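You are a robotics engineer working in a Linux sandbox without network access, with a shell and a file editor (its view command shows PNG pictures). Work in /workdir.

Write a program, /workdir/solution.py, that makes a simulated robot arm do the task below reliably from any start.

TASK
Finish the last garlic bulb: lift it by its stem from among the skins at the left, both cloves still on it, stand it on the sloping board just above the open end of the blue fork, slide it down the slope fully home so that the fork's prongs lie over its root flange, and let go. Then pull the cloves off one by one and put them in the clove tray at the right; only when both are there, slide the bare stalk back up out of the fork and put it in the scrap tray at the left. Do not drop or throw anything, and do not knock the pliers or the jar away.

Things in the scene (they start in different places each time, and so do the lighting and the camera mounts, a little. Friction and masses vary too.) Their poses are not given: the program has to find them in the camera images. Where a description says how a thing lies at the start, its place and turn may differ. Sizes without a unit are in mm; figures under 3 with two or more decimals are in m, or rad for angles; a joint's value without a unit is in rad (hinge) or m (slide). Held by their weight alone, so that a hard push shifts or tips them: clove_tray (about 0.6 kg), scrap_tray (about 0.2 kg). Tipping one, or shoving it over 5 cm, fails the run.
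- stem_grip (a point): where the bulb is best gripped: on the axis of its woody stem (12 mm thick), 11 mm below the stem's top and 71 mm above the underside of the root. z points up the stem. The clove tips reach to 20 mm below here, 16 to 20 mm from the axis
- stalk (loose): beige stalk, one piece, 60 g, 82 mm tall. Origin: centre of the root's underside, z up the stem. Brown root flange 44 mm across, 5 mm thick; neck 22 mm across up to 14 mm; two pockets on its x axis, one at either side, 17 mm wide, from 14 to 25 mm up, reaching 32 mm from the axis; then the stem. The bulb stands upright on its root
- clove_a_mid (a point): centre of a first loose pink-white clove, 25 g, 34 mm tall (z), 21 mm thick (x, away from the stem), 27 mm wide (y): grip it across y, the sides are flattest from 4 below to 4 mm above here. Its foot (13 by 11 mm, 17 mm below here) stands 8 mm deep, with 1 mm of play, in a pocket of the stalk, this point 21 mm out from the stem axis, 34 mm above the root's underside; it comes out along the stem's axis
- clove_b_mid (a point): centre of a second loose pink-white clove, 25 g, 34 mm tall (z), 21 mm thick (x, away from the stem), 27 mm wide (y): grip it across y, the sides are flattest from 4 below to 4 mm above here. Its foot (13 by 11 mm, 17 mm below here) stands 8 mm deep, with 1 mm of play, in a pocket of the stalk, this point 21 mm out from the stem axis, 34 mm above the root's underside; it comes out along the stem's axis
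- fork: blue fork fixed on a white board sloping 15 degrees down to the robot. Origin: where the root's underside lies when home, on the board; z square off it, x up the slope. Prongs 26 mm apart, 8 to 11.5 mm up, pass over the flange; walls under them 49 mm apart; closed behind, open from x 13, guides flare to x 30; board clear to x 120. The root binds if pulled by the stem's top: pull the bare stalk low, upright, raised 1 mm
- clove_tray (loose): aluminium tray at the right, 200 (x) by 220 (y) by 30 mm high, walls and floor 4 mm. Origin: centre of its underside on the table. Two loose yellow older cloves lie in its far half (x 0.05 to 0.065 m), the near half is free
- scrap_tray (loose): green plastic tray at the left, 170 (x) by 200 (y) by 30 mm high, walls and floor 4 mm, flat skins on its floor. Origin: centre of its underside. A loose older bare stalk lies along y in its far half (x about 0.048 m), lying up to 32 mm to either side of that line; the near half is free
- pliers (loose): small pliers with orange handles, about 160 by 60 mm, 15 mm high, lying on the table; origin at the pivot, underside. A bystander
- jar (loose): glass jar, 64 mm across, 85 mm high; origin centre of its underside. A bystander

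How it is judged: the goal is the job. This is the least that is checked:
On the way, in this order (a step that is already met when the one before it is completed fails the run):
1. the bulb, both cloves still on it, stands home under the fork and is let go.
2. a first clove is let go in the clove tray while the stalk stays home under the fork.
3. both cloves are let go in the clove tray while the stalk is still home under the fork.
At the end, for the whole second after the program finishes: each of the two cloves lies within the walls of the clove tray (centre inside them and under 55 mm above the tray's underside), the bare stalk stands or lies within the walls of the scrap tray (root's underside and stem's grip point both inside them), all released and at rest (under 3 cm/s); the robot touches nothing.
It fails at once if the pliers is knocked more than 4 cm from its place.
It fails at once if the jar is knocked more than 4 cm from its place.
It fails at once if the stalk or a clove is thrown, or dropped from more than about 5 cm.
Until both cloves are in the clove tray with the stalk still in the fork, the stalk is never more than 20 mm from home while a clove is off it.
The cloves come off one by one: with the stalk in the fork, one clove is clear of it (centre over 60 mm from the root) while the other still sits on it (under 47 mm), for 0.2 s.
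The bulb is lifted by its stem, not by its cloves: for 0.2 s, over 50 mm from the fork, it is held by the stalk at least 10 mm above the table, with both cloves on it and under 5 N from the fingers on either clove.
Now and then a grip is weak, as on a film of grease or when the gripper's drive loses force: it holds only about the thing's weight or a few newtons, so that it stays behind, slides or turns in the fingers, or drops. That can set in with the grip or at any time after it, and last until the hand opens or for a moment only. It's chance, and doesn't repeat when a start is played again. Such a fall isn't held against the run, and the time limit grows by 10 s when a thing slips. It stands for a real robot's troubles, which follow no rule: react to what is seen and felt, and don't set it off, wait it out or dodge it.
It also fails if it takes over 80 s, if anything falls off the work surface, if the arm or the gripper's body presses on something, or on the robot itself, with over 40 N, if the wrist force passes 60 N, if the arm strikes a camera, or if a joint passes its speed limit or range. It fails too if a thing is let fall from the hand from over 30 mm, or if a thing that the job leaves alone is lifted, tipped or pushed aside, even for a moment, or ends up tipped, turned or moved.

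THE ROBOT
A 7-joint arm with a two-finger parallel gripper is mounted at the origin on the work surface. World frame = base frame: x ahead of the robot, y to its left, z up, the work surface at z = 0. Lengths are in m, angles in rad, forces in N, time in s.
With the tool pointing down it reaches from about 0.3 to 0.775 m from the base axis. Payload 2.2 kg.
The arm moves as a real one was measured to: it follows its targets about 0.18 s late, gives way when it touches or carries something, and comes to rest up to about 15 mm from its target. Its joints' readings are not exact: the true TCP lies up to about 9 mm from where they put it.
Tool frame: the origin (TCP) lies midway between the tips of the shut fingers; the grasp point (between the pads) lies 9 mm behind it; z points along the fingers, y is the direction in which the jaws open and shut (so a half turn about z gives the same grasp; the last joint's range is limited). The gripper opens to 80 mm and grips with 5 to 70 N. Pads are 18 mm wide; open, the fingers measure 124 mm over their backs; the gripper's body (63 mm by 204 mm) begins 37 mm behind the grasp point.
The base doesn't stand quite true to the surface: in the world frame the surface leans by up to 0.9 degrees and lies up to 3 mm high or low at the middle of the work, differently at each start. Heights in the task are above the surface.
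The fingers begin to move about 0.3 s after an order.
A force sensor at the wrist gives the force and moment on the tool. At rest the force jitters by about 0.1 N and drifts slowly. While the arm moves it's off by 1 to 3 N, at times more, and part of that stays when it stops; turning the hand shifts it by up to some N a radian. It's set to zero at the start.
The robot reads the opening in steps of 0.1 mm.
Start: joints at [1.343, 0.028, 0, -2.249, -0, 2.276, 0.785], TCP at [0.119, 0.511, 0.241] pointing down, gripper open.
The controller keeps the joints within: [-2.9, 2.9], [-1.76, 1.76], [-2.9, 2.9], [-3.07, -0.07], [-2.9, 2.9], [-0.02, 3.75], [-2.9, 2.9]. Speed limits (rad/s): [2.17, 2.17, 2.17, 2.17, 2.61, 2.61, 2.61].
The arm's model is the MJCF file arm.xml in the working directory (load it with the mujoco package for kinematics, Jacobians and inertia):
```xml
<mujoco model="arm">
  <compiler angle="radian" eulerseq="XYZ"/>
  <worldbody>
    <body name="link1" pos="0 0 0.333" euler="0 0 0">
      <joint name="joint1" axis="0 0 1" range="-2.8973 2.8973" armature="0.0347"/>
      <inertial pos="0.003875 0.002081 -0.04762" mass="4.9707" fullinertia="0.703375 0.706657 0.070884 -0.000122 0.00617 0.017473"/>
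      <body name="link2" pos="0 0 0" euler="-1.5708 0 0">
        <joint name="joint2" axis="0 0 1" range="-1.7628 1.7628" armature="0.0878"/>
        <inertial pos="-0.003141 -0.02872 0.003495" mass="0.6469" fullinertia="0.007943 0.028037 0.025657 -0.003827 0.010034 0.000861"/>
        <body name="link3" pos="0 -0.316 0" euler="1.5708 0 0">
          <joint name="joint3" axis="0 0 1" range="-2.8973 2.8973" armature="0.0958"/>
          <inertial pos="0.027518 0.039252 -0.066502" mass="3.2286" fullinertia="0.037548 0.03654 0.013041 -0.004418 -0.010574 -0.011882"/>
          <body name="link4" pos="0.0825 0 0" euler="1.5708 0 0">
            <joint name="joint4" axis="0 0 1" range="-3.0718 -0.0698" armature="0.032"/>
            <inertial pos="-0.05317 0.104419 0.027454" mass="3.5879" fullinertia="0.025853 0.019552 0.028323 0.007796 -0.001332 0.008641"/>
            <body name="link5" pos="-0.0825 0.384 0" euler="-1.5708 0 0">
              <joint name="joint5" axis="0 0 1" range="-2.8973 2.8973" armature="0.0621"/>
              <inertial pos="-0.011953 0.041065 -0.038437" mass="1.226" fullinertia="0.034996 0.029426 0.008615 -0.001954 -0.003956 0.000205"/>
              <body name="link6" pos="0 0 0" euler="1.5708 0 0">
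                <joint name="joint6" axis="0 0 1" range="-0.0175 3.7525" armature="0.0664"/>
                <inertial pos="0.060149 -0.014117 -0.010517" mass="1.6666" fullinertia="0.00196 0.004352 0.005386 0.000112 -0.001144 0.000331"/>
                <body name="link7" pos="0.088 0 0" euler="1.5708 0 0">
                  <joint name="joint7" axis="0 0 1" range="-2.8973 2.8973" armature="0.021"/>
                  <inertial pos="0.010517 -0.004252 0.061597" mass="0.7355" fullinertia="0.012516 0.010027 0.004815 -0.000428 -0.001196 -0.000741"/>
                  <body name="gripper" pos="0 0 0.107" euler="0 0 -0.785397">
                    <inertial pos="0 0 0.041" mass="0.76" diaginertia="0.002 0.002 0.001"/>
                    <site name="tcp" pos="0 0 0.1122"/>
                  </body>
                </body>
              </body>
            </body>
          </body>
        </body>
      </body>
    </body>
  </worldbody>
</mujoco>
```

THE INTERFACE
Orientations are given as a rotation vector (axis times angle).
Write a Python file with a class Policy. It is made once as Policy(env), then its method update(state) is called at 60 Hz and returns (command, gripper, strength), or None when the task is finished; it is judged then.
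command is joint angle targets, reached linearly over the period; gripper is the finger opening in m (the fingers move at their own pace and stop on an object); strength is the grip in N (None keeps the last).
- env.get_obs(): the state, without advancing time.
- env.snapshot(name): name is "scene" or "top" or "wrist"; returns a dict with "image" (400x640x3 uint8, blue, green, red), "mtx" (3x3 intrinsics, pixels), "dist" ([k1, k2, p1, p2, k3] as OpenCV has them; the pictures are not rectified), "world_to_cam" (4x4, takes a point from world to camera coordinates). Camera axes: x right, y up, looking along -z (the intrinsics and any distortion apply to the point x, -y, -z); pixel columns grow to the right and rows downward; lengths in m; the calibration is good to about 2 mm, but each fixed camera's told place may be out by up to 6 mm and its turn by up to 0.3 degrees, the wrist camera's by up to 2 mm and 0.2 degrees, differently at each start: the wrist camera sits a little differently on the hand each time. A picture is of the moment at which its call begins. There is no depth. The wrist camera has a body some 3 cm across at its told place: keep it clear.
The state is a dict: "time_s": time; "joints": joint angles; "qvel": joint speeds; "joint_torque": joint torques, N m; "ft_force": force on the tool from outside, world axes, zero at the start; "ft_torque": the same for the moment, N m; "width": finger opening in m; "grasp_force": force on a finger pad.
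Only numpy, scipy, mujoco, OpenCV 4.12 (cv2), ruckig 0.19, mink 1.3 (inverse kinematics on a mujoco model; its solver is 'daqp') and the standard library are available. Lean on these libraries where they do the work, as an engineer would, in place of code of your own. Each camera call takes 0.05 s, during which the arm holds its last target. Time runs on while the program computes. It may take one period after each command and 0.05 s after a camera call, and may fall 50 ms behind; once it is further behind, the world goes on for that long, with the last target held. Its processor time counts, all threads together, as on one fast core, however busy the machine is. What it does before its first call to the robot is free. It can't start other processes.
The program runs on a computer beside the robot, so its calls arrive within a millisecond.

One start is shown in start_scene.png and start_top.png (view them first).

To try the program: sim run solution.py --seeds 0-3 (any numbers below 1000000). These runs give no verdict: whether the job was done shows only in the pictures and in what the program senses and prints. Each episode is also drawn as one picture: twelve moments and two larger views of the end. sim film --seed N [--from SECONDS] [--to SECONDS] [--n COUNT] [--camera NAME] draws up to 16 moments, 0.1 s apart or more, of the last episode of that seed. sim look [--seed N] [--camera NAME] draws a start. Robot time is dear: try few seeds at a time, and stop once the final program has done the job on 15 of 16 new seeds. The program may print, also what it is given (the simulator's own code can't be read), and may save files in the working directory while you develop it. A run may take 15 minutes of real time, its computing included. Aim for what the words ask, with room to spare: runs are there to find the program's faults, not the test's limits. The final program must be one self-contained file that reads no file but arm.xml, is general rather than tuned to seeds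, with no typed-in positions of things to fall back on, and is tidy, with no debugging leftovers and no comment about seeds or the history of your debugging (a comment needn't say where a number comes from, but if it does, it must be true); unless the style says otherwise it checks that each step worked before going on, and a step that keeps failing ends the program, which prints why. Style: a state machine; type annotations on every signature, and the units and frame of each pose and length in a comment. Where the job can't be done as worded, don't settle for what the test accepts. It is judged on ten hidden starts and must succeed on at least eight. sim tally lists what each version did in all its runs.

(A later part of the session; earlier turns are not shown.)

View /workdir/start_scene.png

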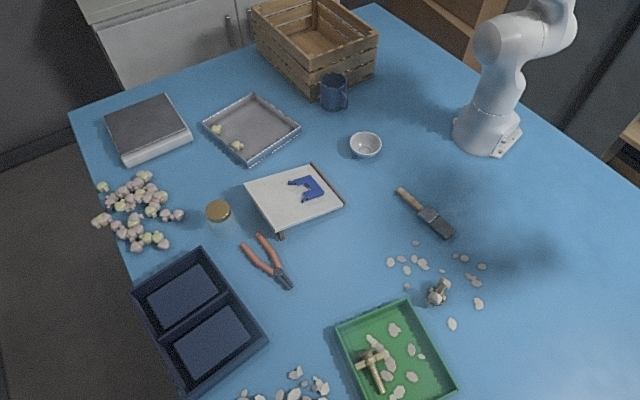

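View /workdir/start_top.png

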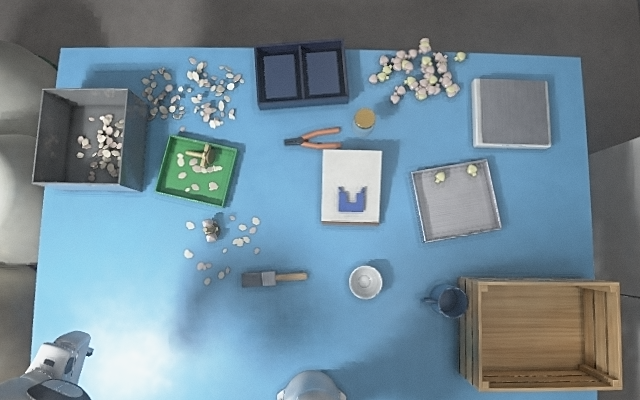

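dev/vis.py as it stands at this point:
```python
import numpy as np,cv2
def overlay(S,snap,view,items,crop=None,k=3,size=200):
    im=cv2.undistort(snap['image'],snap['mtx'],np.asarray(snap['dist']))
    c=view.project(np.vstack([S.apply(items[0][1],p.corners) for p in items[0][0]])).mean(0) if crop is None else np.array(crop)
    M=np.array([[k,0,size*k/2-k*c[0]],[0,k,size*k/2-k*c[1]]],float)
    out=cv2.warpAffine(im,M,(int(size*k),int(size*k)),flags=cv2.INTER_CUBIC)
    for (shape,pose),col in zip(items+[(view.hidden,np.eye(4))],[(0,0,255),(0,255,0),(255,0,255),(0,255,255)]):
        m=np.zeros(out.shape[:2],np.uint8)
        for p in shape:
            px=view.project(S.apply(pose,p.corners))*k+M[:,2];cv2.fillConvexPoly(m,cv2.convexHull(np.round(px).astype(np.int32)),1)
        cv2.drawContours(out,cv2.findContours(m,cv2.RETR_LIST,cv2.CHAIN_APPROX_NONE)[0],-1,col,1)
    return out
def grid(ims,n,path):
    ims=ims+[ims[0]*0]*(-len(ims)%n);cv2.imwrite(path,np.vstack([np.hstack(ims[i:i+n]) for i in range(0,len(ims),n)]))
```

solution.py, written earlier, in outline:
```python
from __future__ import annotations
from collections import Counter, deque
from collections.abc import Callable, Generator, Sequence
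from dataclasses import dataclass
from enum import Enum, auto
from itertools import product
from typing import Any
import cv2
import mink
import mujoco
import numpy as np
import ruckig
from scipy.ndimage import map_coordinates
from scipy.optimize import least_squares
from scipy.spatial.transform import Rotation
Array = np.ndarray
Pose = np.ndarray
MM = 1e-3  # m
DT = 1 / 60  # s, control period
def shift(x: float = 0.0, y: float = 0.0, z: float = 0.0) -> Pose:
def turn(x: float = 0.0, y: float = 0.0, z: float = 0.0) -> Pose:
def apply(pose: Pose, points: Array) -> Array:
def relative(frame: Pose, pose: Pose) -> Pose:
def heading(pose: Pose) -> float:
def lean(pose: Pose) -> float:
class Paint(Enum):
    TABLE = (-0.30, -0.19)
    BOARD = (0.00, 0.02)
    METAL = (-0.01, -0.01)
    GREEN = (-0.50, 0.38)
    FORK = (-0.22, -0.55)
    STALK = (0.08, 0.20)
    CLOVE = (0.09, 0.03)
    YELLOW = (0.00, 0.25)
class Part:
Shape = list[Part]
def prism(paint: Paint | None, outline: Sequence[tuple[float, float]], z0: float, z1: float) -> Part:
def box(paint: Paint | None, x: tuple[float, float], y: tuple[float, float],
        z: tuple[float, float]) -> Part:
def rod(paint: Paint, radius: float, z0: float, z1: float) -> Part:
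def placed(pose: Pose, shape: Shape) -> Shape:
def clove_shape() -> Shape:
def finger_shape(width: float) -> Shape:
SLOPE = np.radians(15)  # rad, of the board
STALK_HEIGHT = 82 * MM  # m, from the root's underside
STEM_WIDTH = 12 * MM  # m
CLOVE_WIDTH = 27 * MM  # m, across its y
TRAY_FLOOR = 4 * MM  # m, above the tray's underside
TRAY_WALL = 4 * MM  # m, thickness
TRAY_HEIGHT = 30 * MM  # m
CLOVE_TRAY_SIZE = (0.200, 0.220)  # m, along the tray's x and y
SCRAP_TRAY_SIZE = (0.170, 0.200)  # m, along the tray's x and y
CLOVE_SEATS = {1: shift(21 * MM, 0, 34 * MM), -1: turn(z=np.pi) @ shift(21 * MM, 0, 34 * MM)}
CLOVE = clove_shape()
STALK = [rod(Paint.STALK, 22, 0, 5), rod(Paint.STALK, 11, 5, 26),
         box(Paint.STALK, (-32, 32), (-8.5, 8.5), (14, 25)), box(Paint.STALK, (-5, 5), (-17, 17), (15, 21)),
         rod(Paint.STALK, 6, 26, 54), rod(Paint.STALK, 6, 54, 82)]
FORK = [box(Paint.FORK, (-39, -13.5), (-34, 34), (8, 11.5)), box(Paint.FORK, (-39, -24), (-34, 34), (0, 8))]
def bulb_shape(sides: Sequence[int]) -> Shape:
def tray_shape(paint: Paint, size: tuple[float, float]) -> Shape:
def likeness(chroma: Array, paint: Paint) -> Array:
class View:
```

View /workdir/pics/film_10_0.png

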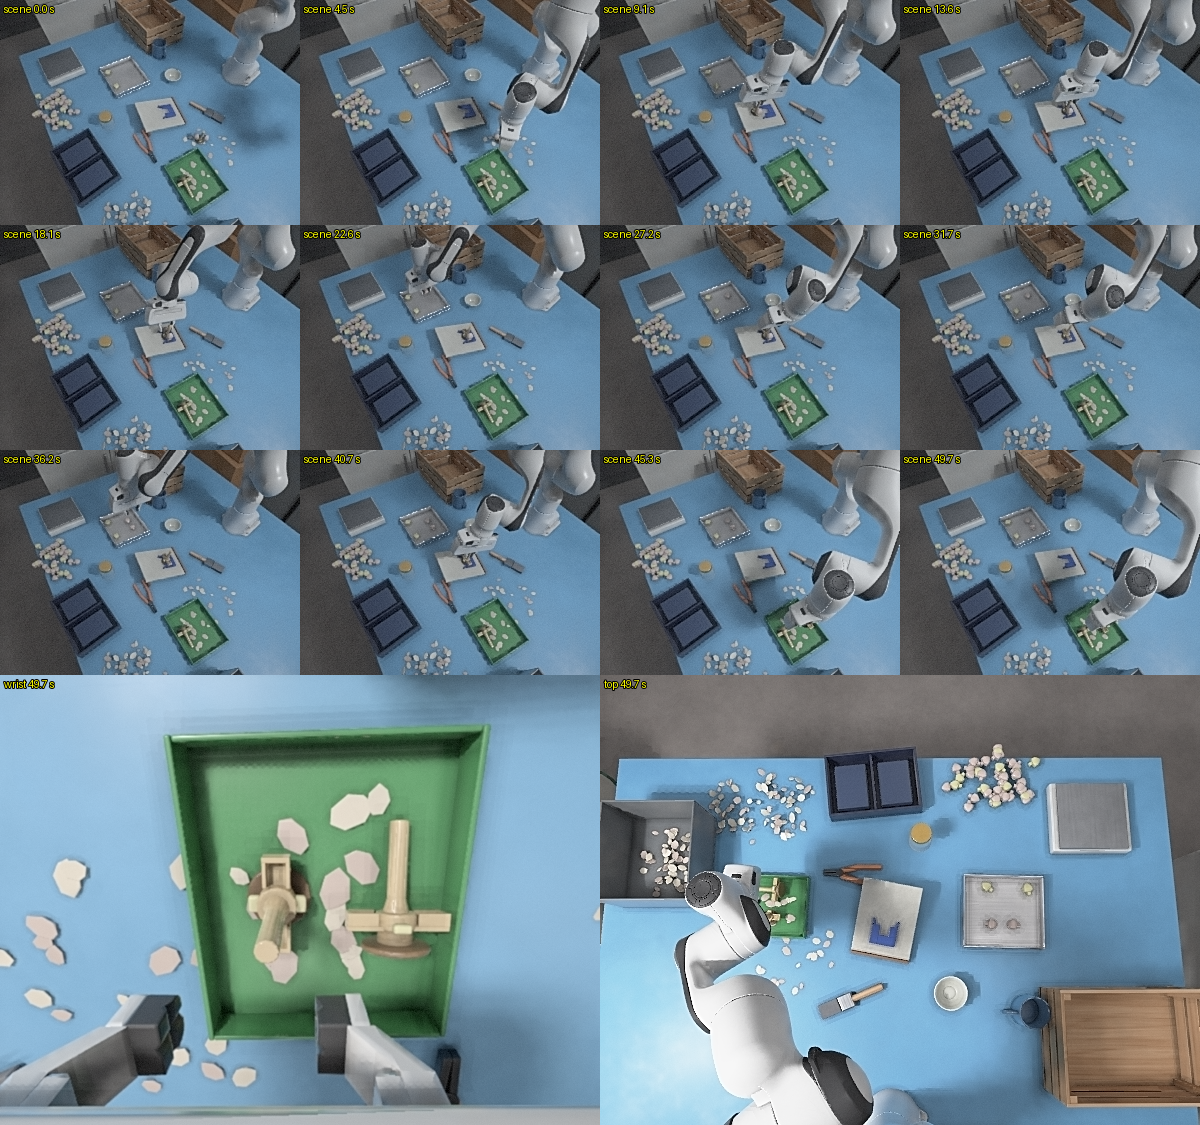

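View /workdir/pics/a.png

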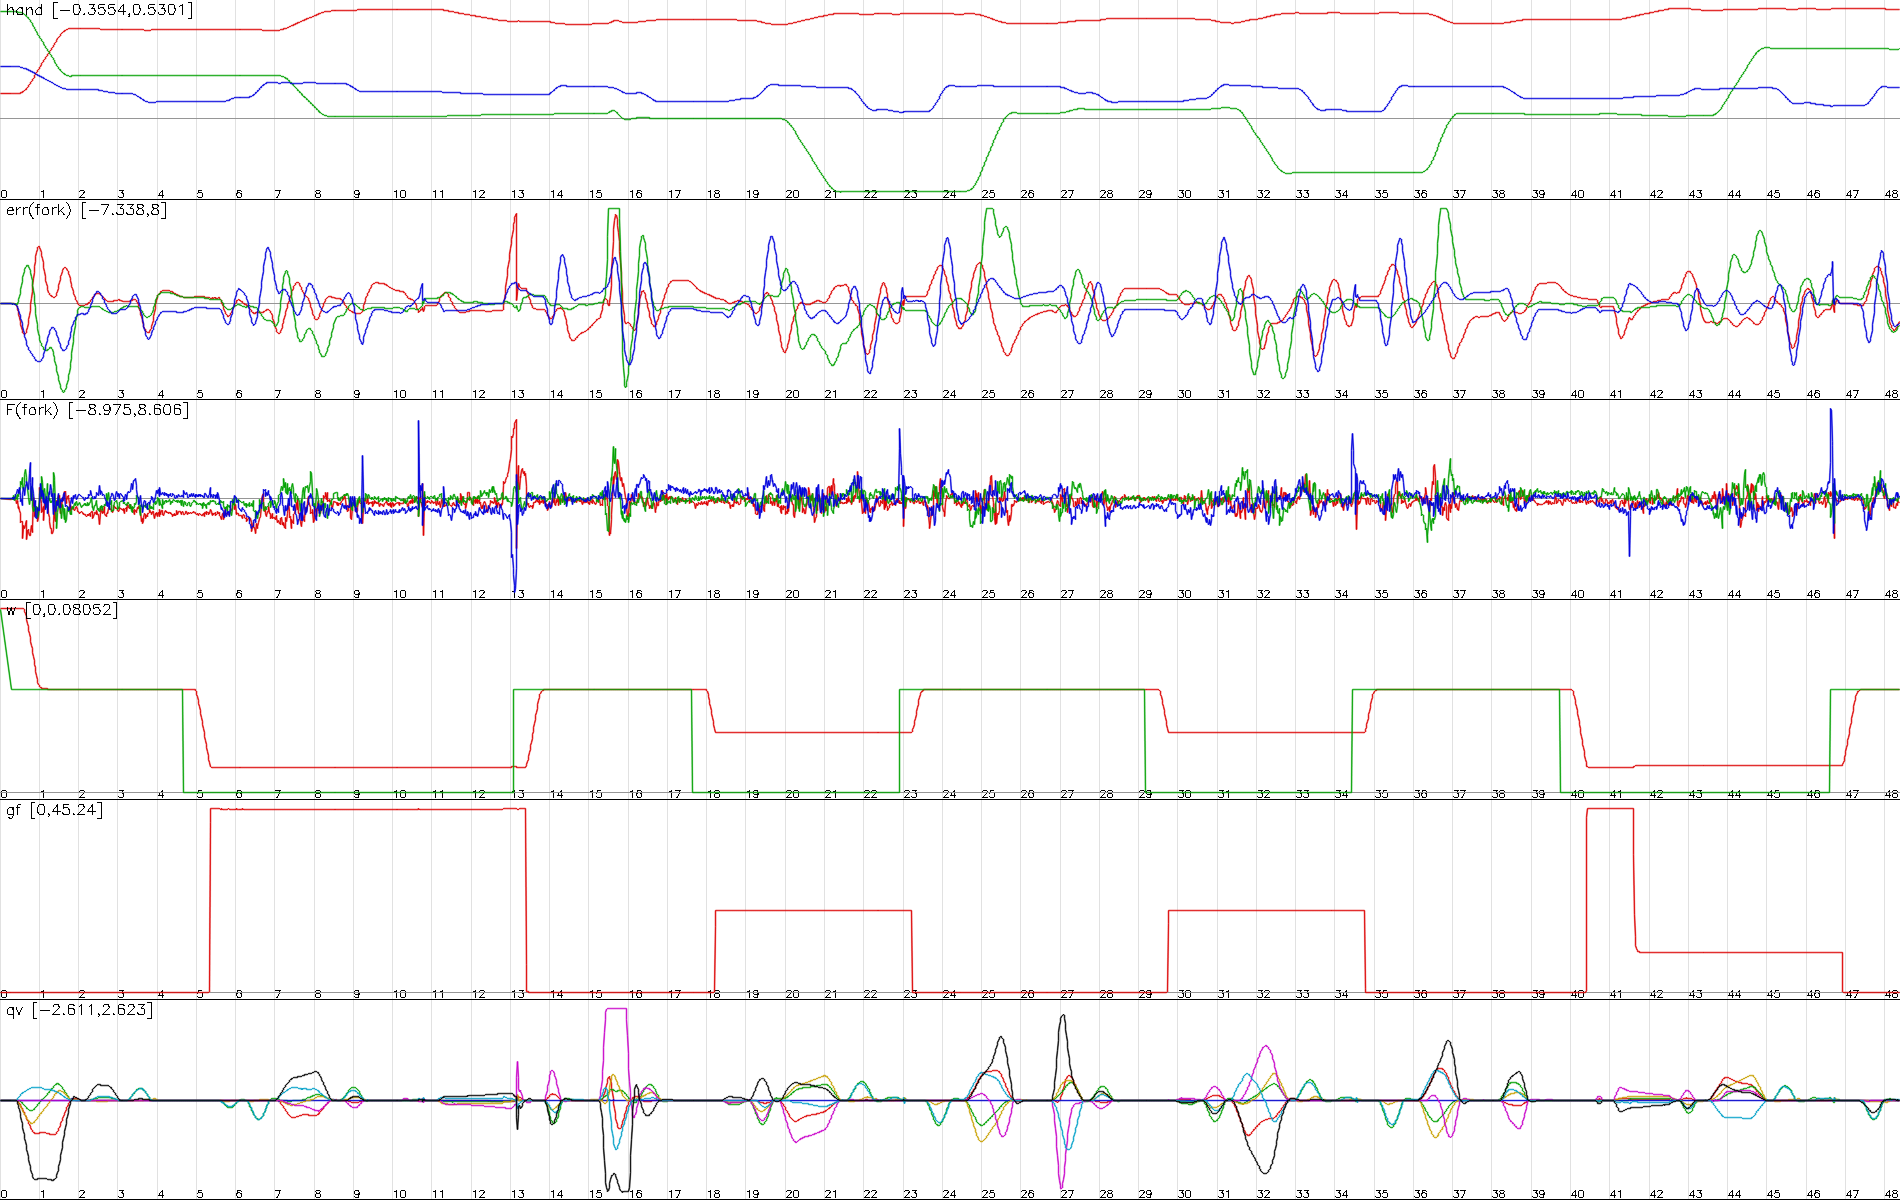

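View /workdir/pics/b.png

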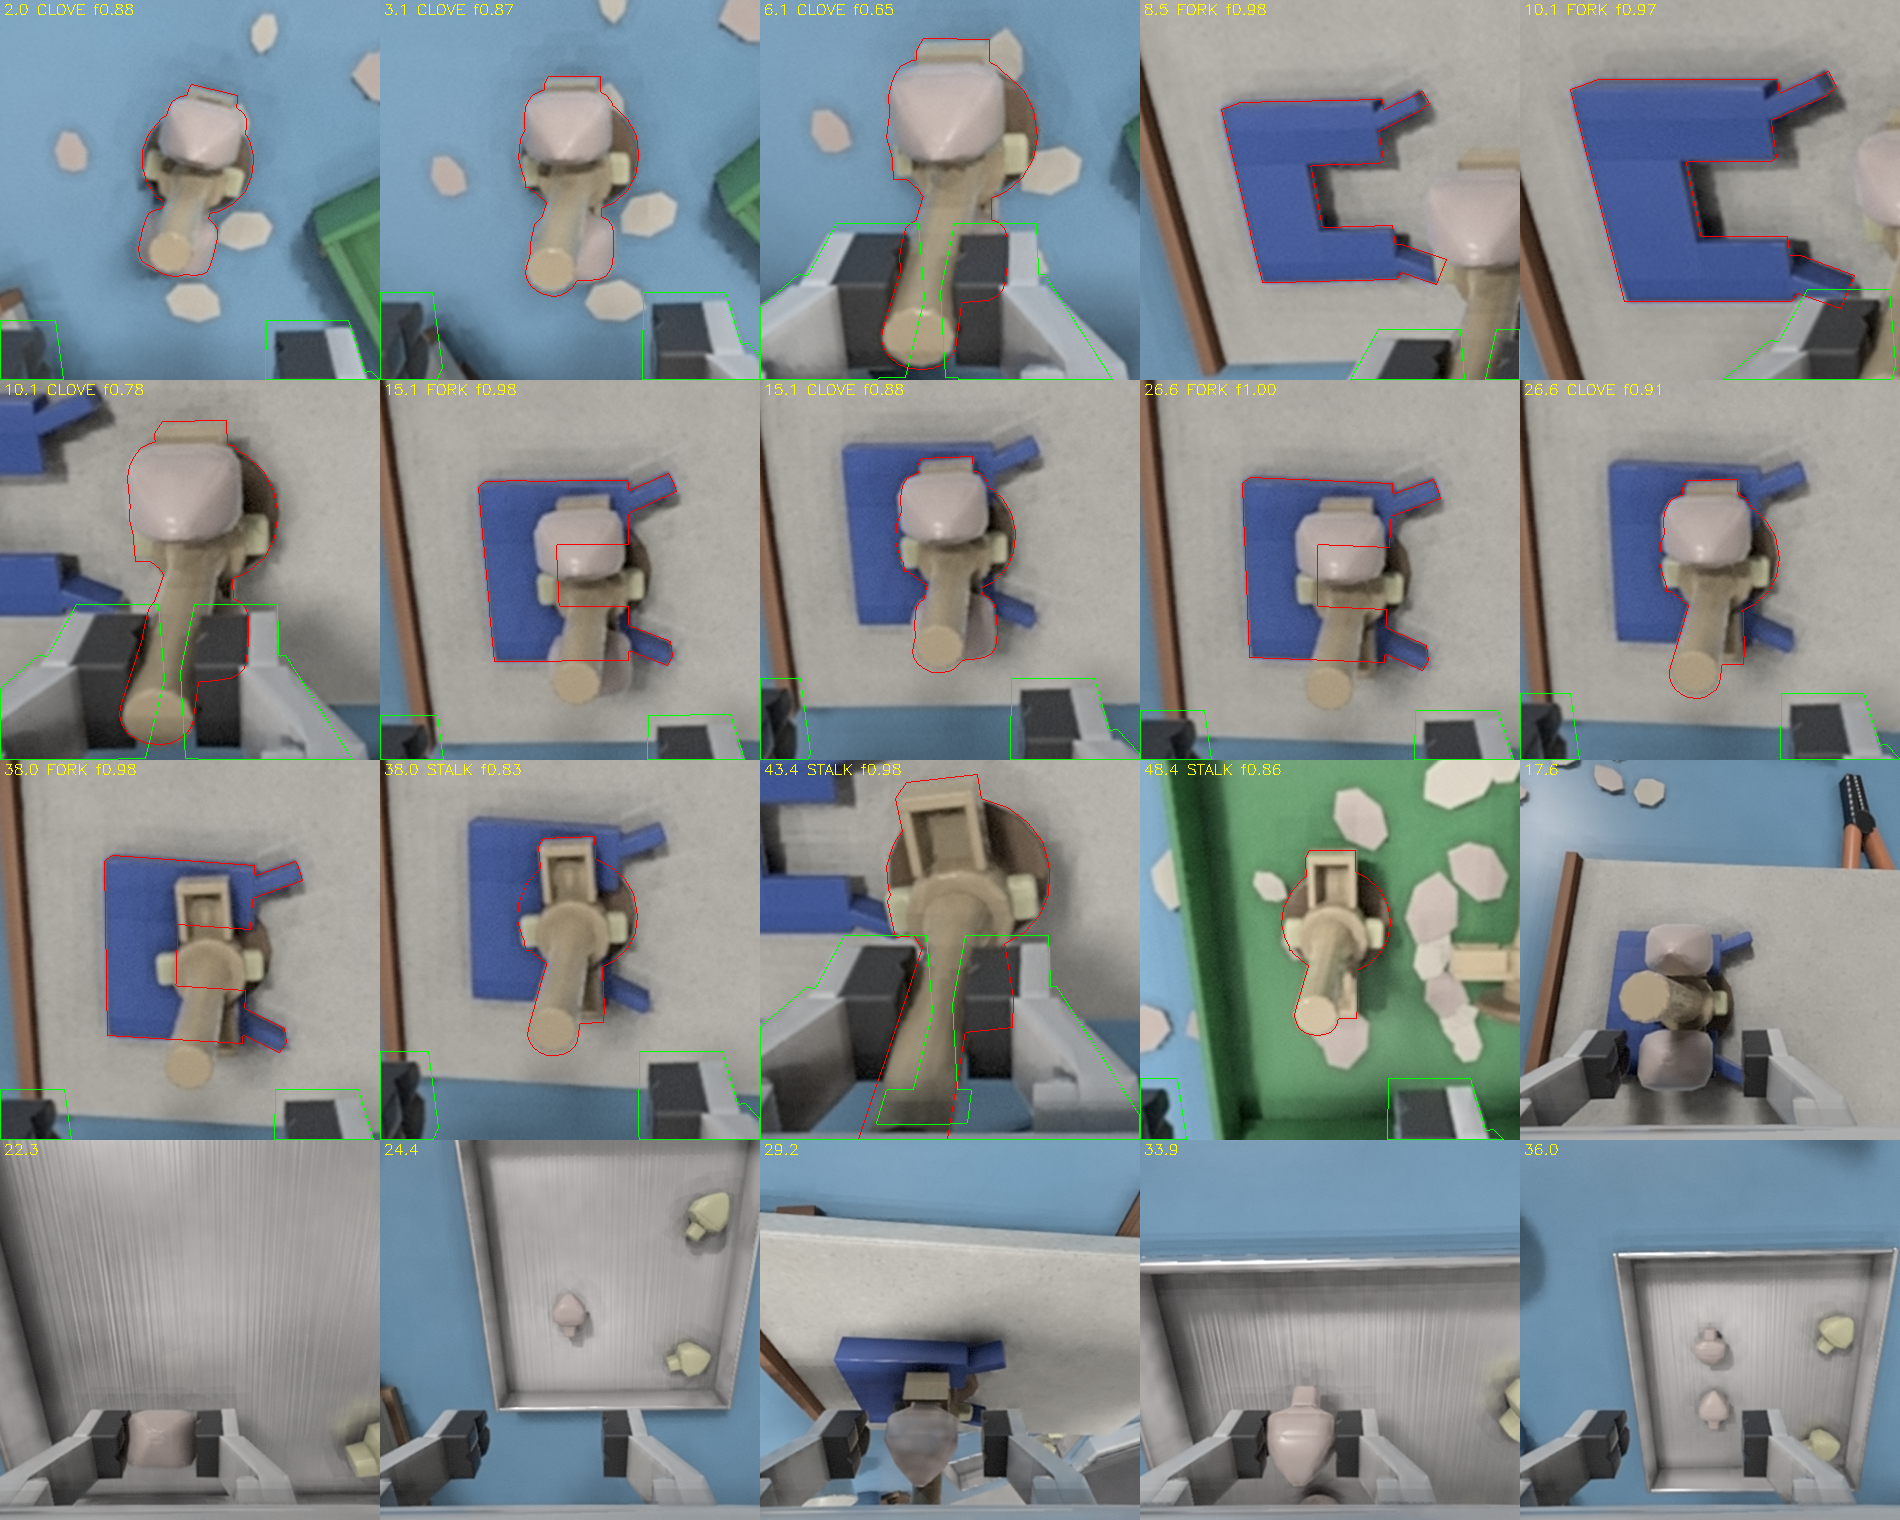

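```bash
cd /workdir; cat > dev/an7.py <<'E'
import sys,pickle,glob,numpy as np,cv2
sys.path.insert(0,'.');import solution as S
from solution import *;from vis import *
np.set_printoptions(precision=1,suppress=True)
L=pickle.load(open('data/run_8410715.pkl','rb'))
ims=[]
for k,(i,sh,g,p,fit,txt) in enumerate(L['fits']):
    if k in (3,4,5,10,14,15):
        snap,hid,st,hd=L['snaps'][i];v=View(snap,[]);sh=[S.Part(S.Paint[a],c) for a,c in sh]
        print(txt,p[:3,3]*1e3)
        im=overlay(S,snap,v,[(sh[:1],p)],k=4,size=160,crop=v.project(apply(p,np.array([0,0,.045]))))
        c=v.project(apply(p,np.array([0,0,.045])))
        for q in sh:
            for x in (v.project(apply(p,q.corners))-c)*4+320: cv2.circle(im,tuple(x.round().astype(int)),1,(255,0,0) if q.paint is Paint.CLOVE else (0,255,0),-1)
        ims.append(im)
grid(ims,3,'pics/a.png')
z=lambda i,x,y,w,k:cv2.resize(L['snaps'][i][0]['image'][y:y+w,x:x+w],None,fx=k,fy=k,interpolation=cv2.INTER_CUBIC)
n=len(L['snaps']);idx=[i for i in range(n) if abs(L['snaps'][i][2]['time_s']-33.9)<.1][0]
cv2.imwrite('pics/b.png',np.hstack([z(idx,200,240,150,6),z(n-1,370,130,150,6)]))
E
python dev/an7.py
```

View /workdir/pics/a.png

View /workdir/pics/b.png

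```text
2.0 CLOVE f0.88 d[ 3.9 -1.  10.7] r[ 0.  -0.  -2.2] [426.  206.   10.7]
3.1 CLOVE f0.87 d[ 0.2  0.1 -0.7] r[-0.1  0.1 -0.7] [425.8 206.1  10. ]
6.1 CLOVE f0.65 d[0.8 1.1 0.1] r[ 0.9  1.  -0.7] [424.3 206.   31.7]
15.1 CLOVE f0.88 d[ 2.1 -1.3 -0.8] r[-0.   0.1  3. ] [486.4  17.4  46.3]
38.0 STALK f0.83 d[ 0.3 -0.1 -0.5] r[-0.1  0.   2.5] [487.1  17.4  45.6]
43.4 STALK f0.98 d[-1.4  0.9 -3.8] r[-0.2  0.7  0.2] [532.9   7.3  87.1]
```

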